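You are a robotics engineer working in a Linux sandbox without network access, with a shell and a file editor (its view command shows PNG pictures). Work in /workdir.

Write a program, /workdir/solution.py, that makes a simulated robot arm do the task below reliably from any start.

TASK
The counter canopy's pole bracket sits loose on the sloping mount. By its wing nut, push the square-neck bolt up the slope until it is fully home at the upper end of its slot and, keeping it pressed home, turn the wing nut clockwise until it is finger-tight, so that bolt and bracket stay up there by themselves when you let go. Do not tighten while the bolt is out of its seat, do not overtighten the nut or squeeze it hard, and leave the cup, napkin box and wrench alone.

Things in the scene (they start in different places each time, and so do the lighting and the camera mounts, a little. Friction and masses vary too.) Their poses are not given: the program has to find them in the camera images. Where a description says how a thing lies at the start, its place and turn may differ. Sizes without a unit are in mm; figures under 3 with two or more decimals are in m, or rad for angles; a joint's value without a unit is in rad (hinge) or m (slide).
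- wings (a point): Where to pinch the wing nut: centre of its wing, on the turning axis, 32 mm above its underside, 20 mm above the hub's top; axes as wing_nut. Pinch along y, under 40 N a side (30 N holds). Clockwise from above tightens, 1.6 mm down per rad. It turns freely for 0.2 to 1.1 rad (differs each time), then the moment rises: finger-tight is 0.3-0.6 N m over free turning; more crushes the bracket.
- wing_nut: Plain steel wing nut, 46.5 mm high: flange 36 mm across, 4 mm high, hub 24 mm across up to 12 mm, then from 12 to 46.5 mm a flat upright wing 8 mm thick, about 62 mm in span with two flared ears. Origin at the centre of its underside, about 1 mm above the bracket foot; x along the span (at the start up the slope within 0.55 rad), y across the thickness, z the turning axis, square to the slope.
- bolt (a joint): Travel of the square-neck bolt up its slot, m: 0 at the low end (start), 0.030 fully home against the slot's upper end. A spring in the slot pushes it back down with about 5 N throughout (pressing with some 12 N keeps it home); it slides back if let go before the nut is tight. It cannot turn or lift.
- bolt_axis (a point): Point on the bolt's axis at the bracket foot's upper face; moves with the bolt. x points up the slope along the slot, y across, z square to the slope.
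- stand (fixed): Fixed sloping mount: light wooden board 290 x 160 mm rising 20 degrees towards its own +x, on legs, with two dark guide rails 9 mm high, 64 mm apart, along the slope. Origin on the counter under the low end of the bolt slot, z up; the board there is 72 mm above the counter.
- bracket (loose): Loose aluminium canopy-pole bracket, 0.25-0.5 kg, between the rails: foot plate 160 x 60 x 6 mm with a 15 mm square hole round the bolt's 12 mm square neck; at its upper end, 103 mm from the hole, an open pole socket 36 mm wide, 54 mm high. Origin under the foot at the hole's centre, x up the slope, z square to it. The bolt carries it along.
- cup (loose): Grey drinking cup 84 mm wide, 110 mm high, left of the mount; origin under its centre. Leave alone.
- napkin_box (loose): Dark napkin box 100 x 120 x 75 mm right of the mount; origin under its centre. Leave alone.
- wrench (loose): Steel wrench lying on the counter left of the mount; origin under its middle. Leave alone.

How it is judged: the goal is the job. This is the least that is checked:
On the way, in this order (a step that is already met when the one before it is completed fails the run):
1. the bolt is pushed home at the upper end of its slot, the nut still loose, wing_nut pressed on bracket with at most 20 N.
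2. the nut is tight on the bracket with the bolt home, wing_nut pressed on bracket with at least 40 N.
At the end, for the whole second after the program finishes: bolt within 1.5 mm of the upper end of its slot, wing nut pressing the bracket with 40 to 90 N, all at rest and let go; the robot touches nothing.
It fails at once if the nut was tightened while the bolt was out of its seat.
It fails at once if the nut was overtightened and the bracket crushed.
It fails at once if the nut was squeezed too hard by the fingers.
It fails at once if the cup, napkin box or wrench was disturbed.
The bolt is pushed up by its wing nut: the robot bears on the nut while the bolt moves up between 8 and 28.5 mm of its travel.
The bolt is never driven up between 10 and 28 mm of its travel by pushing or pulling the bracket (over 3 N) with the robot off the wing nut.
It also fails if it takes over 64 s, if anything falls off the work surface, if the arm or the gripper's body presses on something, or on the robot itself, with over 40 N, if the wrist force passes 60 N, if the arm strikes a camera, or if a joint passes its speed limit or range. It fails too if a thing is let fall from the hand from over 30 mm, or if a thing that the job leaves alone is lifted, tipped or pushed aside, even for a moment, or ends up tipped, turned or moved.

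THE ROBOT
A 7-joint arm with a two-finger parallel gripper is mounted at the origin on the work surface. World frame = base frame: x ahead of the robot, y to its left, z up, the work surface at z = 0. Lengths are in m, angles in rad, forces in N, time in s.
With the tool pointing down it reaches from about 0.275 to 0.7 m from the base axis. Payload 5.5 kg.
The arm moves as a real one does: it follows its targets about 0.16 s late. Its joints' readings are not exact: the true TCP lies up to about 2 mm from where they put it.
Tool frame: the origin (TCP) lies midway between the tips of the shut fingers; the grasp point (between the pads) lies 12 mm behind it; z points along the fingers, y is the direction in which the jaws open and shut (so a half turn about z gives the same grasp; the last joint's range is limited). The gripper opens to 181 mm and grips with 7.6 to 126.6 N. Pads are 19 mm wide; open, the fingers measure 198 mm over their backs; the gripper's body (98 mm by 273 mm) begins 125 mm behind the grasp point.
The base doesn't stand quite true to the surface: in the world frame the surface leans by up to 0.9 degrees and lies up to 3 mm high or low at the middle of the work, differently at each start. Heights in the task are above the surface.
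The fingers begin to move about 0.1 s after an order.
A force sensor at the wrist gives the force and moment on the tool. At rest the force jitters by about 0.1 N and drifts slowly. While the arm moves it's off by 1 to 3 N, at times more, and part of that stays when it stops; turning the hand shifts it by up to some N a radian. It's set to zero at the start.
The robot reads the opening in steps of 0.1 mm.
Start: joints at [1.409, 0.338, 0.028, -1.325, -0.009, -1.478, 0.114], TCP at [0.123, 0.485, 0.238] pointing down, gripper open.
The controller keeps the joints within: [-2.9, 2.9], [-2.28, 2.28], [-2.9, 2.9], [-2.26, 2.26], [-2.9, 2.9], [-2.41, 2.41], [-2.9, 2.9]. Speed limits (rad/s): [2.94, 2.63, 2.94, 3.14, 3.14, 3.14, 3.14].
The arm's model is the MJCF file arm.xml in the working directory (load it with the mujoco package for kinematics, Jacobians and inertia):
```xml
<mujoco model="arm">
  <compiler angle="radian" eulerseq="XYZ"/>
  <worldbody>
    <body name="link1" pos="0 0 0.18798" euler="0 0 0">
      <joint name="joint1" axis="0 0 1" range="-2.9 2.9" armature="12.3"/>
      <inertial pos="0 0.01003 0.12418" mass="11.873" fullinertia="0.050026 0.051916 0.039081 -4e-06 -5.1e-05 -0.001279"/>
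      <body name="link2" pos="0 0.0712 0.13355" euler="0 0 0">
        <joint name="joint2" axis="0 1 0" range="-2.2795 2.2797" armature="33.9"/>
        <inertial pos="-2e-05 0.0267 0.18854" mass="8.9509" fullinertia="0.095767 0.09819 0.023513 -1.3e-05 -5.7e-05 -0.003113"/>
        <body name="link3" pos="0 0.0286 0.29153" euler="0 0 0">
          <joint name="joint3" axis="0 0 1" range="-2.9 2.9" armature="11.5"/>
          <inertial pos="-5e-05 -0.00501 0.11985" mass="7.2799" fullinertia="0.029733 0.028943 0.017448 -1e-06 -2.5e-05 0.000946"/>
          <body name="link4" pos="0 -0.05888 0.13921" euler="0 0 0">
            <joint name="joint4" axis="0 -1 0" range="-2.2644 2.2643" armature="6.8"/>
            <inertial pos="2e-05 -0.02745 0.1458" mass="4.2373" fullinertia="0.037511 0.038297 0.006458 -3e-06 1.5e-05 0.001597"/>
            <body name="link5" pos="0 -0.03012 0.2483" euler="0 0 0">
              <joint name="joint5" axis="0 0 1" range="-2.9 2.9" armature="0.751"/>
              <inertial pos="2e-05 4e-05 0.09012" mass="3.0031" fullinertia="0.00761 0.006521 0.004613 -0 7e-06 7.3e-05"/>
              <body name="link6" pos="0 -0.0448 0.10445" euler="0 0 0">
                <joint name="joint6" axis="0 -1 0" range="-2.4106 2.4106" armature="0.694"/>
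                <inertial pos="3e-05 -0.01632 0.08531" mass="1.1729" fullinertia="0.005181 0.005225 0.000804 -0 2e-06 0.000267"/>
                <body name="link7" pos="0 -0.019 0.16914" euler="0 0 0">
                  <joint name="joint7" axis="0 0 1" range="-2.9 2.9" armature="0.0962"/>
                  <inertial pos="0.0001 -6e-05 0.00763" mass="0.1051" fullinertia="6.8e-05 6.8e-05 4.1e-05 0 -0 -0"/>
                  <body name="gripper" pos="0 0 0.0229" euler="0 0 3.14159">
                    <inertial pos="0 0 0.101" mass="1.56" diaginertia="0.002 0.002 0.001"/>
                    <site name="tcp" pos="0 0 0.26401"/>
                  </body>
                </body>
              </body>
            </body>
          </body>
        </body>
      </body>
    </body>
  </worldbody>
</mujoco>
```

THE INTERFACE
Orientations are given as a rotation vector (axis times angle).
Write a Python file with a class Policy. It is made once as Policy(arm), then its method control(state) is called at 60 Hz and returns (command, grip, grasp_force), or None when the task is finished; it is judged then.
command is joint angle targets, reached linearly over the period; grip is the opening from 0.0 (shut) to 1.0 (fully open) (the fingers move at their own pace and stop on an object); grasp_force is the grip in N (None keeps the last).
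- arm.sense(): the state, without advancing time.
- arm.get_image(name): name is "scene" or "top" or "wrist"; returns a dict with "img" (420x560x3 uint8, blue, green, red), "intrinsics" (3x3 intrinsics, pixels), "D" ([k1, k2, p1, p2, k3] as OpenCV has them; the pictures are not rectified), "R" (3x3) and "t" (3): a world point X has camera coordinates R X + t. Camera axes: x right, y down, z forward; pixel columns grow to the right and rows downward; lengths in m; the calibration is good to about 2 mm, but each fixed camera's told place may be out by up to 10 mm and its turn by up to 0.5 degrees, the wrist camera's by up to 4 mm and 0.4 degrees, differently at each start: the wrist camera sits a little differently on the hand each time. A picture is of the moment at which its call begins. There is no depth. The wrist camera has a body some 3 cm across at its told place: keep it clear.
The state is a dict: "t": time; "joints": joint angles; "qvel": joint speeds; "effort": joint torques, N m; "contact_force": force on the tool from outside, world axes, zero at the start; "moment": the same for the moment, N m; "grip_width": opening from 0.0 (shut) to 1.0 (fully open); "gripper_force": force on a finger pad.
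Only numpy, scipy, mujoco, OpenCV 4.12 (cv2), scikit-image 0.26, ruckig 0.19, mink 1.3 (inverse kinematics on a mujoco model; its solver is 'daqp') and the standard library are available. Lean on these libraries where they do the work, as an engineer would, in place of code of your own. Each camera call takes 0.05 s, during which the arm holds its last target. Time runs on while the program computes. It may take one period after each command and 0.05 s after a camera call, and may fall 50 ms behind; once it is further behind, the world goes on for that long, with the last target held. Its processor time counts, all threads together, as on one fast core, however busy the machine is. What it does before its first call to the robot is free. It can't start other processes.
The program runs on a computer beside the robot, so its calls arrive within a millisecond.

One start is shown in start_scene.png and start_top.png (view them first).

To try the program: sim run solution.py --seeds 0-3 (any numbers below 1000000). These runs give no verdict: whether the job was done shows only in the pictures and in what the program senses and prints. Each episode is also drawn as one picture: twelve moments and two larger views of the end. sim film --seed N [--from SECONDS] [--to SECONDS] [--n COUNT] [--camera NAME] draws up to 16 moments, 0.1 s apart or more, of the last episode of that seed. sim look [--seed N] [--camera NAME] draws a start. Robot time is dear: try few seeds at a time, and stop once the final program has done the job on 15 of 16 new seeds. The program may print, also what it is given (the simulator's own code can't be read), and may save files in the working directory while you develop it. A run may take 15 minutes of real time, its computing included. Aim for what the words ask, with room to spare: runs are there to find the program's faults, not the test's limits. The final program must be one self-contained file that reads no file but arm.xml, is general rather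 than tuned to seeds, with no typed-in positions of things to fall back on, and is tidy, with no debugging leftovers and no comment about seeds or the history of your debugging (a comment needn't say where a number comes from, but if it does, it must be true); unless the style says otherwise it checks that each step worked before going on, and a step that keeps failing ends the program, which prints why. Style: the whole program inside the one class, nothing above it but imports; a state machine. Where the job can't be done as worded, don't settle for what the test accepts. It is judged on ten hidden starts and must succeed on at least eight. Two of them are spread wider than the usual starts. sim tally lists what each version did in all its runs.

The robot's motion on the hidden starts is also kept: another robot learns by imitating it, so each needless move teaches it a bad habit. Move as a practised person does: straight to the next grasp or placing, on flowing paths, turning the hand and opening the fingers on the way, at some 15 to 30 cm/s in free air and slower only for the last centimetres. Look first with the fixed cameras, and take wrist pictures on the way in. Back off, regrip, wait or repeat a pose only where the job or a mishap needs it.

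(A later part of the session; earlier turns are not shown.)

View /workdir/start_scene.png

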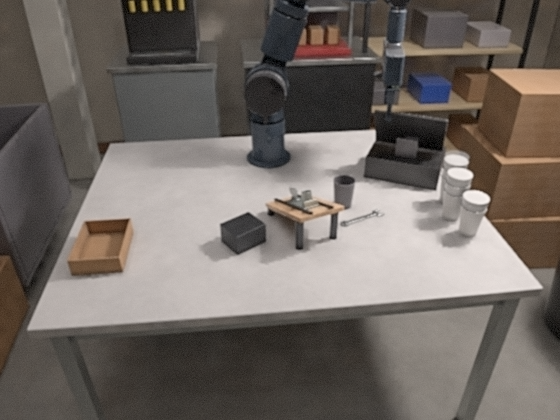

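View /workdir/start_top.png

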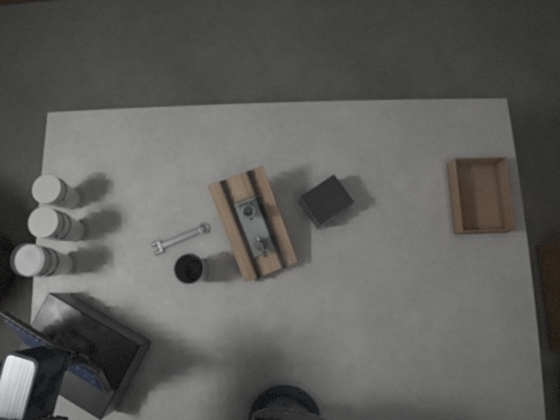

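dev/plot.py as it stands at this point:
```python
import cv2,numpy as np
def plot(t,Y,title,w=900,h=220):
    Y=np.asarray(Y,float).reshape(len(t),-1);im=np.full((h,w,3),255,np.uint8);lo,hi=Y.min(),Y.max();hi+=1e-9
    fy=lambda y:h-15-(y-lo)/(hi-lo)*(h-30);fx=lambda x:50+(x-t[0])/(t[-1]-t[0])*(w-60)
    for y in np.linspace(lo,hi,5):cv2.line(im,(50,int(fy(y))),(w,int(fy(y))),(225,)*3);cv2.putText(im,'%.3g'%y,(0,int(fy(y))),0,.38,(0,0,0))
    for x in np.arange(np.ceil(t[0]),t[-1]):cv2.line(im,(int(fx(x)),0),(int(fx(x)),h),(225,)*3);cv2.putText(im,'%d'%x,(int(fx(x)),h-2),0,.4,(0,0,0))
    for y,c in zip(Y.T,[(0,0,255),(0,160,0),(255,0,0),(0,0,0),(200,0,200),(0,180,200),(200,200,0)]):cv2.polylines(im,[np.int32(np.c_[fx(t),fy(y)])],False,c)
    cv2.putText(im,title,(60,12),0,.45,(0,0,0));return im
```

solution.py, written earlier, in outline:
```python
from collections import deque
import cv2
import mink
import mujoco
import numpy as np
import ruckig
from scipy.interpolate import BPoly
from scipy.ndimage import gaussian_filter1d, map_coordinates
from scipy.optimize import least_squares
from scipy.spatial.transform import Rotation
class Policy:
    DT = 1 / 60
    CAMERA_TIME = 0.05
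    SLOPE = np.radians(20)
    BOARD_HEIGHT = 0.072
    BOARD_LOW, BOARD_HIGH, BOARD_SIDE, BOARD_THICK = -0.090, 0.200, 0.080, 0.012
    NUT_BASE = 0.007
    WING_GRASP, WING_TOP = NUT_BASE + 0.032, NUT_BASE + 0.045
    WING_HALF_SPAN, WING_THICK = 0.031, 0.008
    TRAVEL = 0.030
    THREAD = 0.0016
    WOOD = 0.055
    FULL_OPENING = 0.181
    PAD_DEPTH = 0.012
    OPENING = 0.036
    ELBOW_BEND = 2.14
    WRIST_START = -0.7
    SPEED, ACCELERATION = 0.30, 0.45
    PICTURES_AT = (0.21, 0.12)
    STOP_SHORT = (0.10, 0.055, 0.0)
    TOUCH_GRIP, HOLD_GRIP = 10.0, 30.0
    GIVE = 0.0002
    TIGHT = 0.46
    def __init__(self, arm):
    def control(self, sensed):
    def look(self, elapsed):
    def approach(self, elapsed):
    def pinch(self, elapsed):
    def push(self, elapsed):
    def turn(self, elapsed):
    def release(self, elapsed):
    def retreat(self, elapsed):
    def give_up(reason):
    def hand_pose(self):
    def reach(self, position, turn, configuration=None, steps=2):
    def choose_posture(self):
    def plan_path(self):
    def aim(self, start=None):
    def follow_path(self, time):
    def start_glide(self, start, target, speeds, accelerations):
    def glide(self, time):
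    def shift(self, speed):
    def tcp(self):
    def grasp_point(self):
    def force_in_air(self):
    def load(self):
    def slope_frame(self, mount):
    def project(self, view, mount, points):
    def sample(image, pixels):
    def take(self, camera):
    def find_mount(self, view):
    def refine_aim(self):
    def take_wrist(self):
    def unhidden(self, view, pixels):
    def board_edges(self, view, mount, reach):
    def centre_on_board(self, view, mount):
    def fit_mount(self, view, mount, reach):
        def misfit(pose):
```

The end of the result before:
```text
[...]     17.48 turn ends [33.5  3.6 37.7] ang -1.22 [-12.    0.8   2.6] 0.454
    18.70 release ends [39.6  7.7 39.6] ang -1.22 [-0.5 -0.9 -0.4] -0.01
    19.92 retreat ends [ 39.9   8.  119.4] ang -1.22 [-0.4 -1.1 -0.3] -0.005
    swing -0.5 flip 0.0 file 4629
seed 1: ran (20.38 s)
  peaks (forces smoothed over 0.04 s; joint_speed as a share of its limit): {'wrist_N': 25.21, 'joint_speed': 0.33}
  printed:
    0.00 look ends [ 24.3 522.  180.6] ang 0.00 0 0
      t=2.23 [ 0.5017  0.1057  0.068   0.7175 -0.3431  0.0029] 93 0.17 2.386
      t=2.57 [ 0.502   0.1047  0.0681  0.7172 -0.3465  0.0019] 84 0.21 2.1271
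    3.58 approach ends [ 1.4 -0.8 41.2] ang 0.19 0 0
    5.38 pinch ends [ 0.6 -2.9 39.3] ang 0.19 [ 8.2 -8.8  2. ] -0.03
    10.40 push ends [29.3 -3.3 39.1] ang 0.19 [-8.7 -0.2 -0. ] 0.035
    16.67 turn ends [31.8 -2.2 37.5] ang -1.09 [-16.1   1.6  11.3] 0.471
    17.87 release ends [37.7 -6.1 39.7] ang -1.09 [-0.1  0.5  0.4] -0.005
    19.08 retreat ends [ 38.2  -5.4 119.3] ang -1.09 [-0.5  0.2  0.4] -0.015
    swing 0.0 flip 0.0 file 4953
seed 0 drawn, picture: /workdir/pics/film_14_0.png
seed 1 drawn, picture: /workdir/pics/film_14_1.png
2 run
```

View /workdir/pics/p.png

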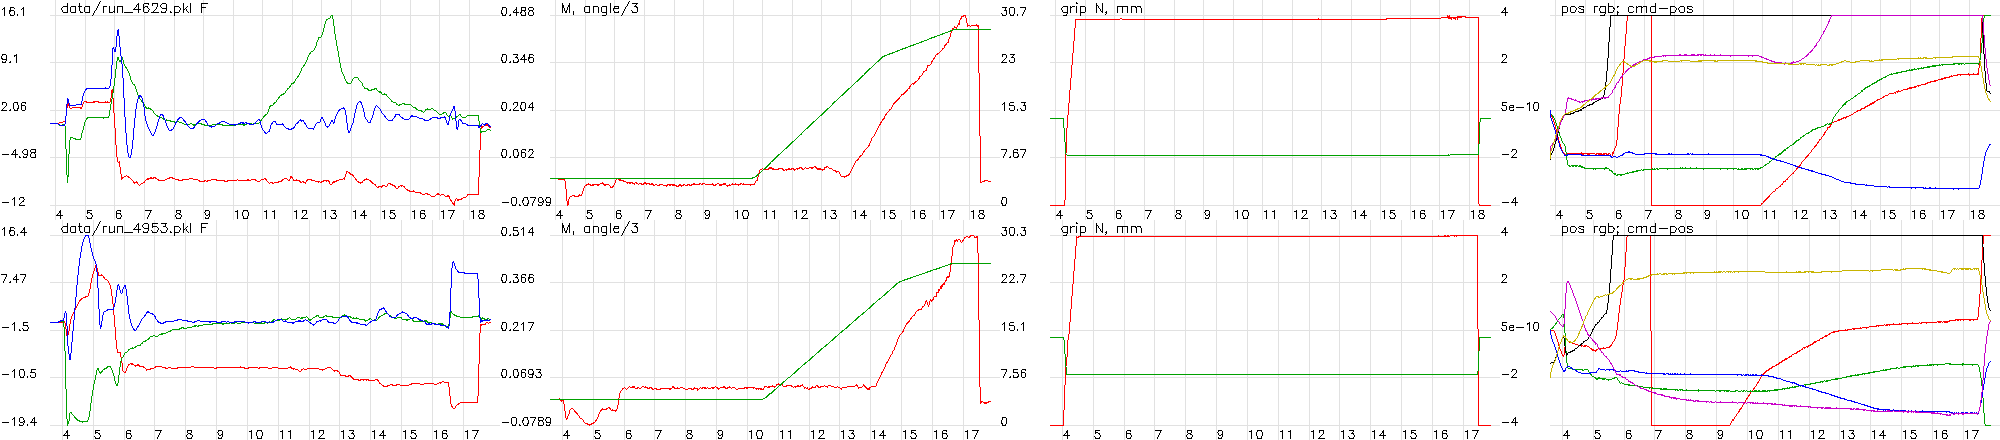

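```bash
cd /workdir; cat > dev/p.py <<'E'
import pickle,glob,cv2,numpy as np,sys
from plot import plot
rows=[]
for f in (sorted(glob.glob('data/run_*')) if len(sys.argv)<2 else ['data/run_%s.pkl'%x for x in sys.argv[1:]]):
    L=[r for r in pickle.load(open(f,'rb'))['log'] if 'F' in r and r['name']!='retreat'];g=lambda k:np.array([r[k] for r in L]);t=g('t')
    W=500;H=300 if len(glob.glob('data/run_*'))<5 else 200
    p=g('gp')-g('gp')[25]
    rows.append(np.hstack([plot(t,np.c_[g('F'),g('gripper_force')-30*(g('gripper_force')>15)],f+' F, grip-30',W,H),plot(t,np.c_[g('M'),(g('angle')[0]-g('angle'))/3],'M, angle/3',W,H),plot(t,(p-np.outer(p[:,0]>.01,[.03,0,0])).clip(-.006,.01)*1e3,'pos',W,H),plot(t,(g('spot')-g('gp'))*1e3,'cmd-pos',W,H)]))
cv2.imwrite('pics/p.png',np.vstack(rows))
E
python dev/p.py; cat > dev/q.py <<'E'
import pickle,glob,cv2,numpy as np,sys
from plot import plot
rows=[]
for f in sorted(glob.glob('data/run_*')):
    L=[r for r in pickle.load(open(f,'rb'))['log'] if 'F' in r and r['cmd'] and r['name']!='retreat'];g=lambda k:np.array([r[k] for r in L]);t=g('t')
    e=np.array([r['cmd'][0] for r in L])-g('joints')
    rows.append(np.hstack([plot(t,e[:,:6]*1e3,'qerr',650,400),plot(t,g('effort')-g('effort')[15],'eff',650,400),plot(t,(g('moment')-g('moment')[15]),'moment',650,400)]))
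cv2.imwrite('pics/w.png',np.vstack(rows))
E
python dev/q.py
```

View /workdir/pics/p.png

View /workdir/pics/w.png

View /workdir/pics/film_14_0.png

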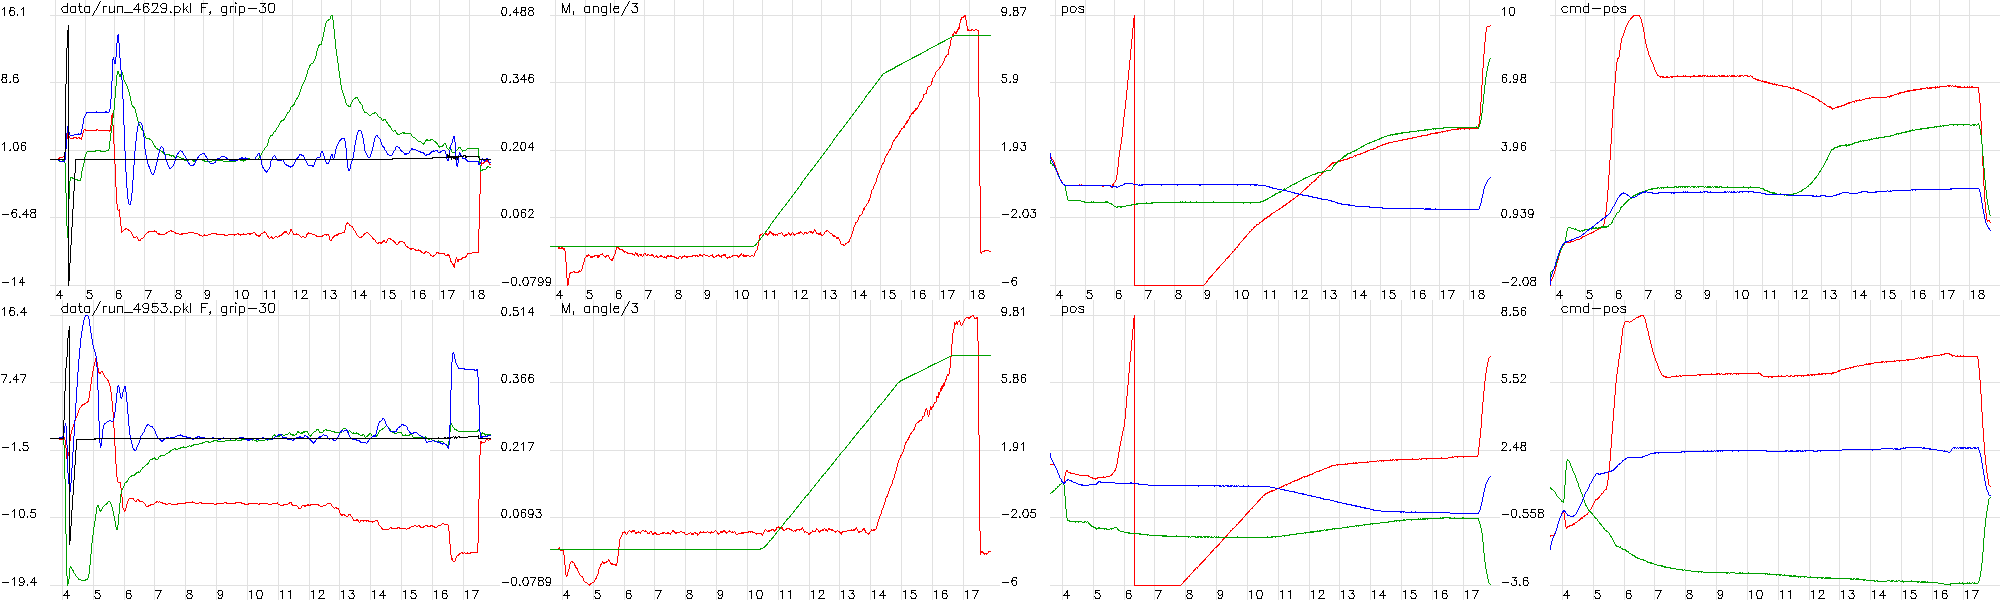

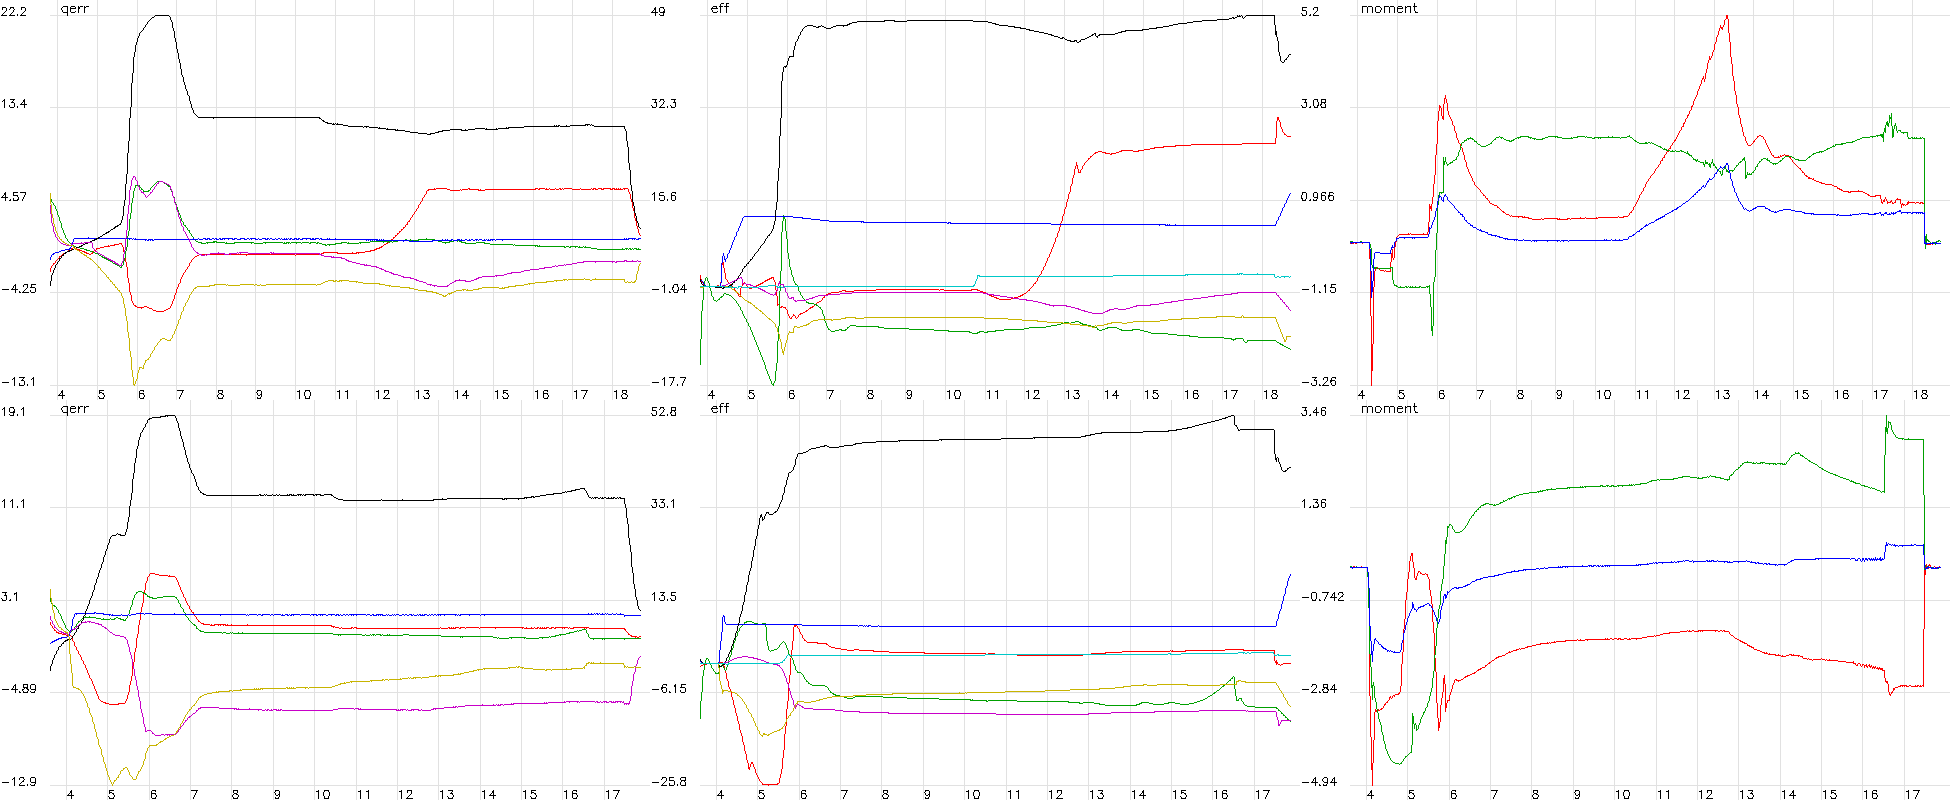

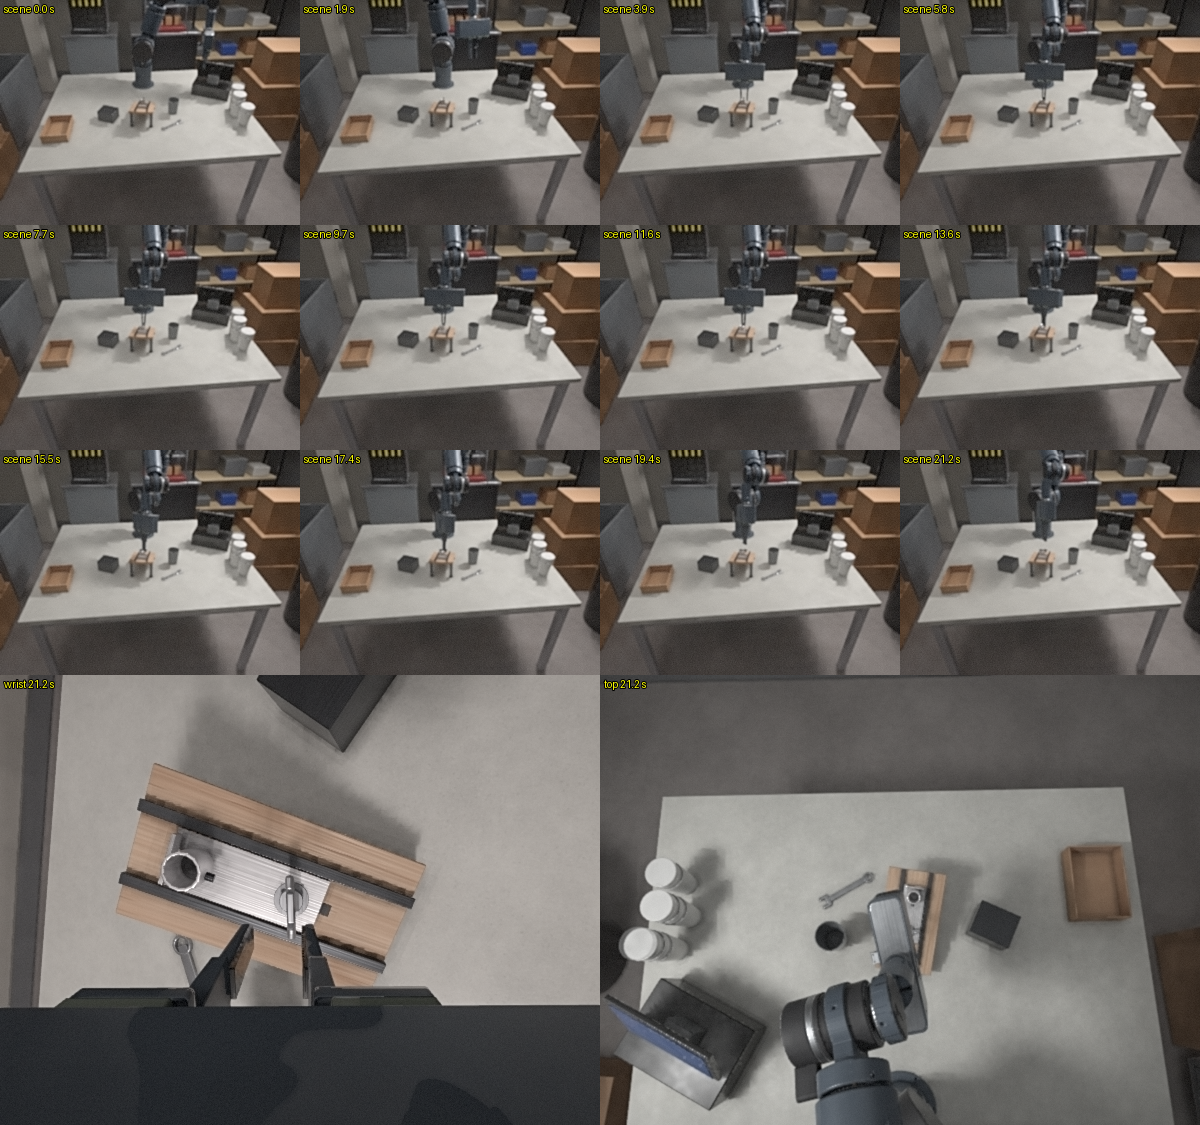

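```bash
cd /workdir; cat > dev/pad.py <<'E'
import sys;sys.path.insert(0,'.')
import pickle,glob,cv2,numpy as np,time
from solution import Policy
from scipy.optimize import least_squares
np.set_printoptions(precision=2,suppress=True,linewidth=160)
class A:
    def get_image(s,n):return s.c
a=A();P=Policy(a);rows=[]
L=float(sys.argv[1])
def pads(self,view):
    hand=self.tcp().as_matrix();half_gap=self.sensed["grip_width"]*self.FULL_OPENING/2
    to_px=lambda pts:self.project(view,np.zeros(6),pts@hand[:3,:3].T+hand[:3,3])
    x,y=np.meshgrid(np.linspace(-1.2,1.2,25),np.linspace(-1.9,1.9,13),indexing='ij')
    inside=(abs(x)<=1)&(abs(y)<=1);w=np.where(inside,1/inside.sum(),-.6/(~inside).sum())
    dark=np.log(view['grey']+8)
    out=[];cs=[];sc=[]
    for side in(-1,1):
        face=np.dstack([x*.009,side*(half_gap+.0015)+y*.0015,0*x-L]);px=to_px(face)
        best=np.zeros(2)
        for step,n in((1.5,8),(.25,5)):
            sh=best+np.mgrid[-n:n+1,-n:n+1].reshape(2,-1).T*step
            s=np.sum(self.sample(dark,px+sh[:,None,None])*w,axis=(1,2));best=sh[s.argmin()]
        out.append(px[12,6]+best);cs.append(face[12,6]);sc.append(s.min())
    out=np.array(out);cs=np.array(cs)
    r=least_squares(lambda d:np.r_[(to_px(cs-d)-out).ravel()/.3,d/.002],np.zeros(3),x_scale=.001)
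    return out,(out-to_px(cs)).ravel(),r.x*1e3,np.array(sc)
for f in sorted(glob.glob('data/hover_*')):
    d=pickle.load(open(f,'rb'));row=[];print(f)
    for st,c in [d['pics'][i] for i in (0,2,3,4,7)]:
        a.c=c;P.sensed=st;v=P.take('wrist');o=pads(P,v);print(*o[1:])
        im=cv2.cvtColor(cv2.resize(np.uint8(255*(v['grey'][260:330,190:310]/255)**.6),None,fx=3,fy=3,interpolation=cv2.INTER_CUBIC),8)
        for p in o[0]:cv2.circle(im,np.int32((p-[190,260]+.5)*3),2,(0,0,255),-1)
        row.append(im)
    rows.append(np.hstack(row))
cv2.imwrite('pics/w.png',np.vstack(rows))
E
python dev/pad.py .06
```

View /workdir/pics/w.png

```text
data/hover_4629.pkl
[-2.   13.25  5.25 13.25] [ 0.9  -2.19 14.64] [0.98 0.5 ]
[-2.   13.25  5.25 13.25] [ 0.9  -2.19 14.64] [1.05 0.54]
[-2.   13.25  5.25 13.25] [ 0.9  -2.19 14.64] [1.06 0.49]
[-2.   13.25  5.   13.25] [ 1.11 -2.09 14.22] [1.04 0.51]
[ -7.5    3.     3.75 -11.75] [-10.71  -1.09  19.09] [1.29 1.38]
data/hover_4942.pkl
[-9.   13.25 -2.5  13.25] [ 1.49  1.76 13.43] [0.67 0.91]
[-9.   13.25 -2.5  13.25] [ 1.49  1.76 13.43] [0.7  0.91]
[-9.   13.25 -2.5  13.25] [ 1.49  1.76 13.43] [0.71 0.92]
[-9.   13.25 -2.5  13.25] [ 1.49  1.76 13.43] [0.74 0.85]
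[-9.  12.5 -2.5  6.5] [-0.37  1.77 12.91] [0.87 1.28]
data/hover_5284.pkl
[-1.75 13.25  3.75 13.25] [ 2.34 -1.57 11.65] [0.56 1.09]
[-1.75 13.25  3.75 13.  ] [ 2.28 -1.57 11.63] [0.6 1.1]
[-1.75 13.25  3.75 13.25] [ 2.34 -1.57 11.65] [0.67 1.17]
[-1.75 13.25  3.75 12.  ] [ 2.03 -1.57 11.56] [0.69 1.19]
[-1.75 13.25  3.75 10.5 ] [ 1.66 -1.56 11.46] [0.87 1.36]
data/hover_6171.pkl
[-4.25 13.25  2.75 13.25] [ 1.1  -0.93 14.23] [0.47 0.87]
[-4.25 13.25  2.75 13.25] [ 1.1  -0.93 14.23] [0.49 0.93]
[-4.25 13.25  2.75 13.25] [ 1.1  -0.93 14.23] [0.49 0.94]
[-4.25 13.25  2.75 13.25] [ 1.1  -0.93 14.23] [0.49 1.  ]
[-4.25 13.25  2.75 13.25] [ 1.1  -0.92 14.23] [0.39 1.3 ]
```

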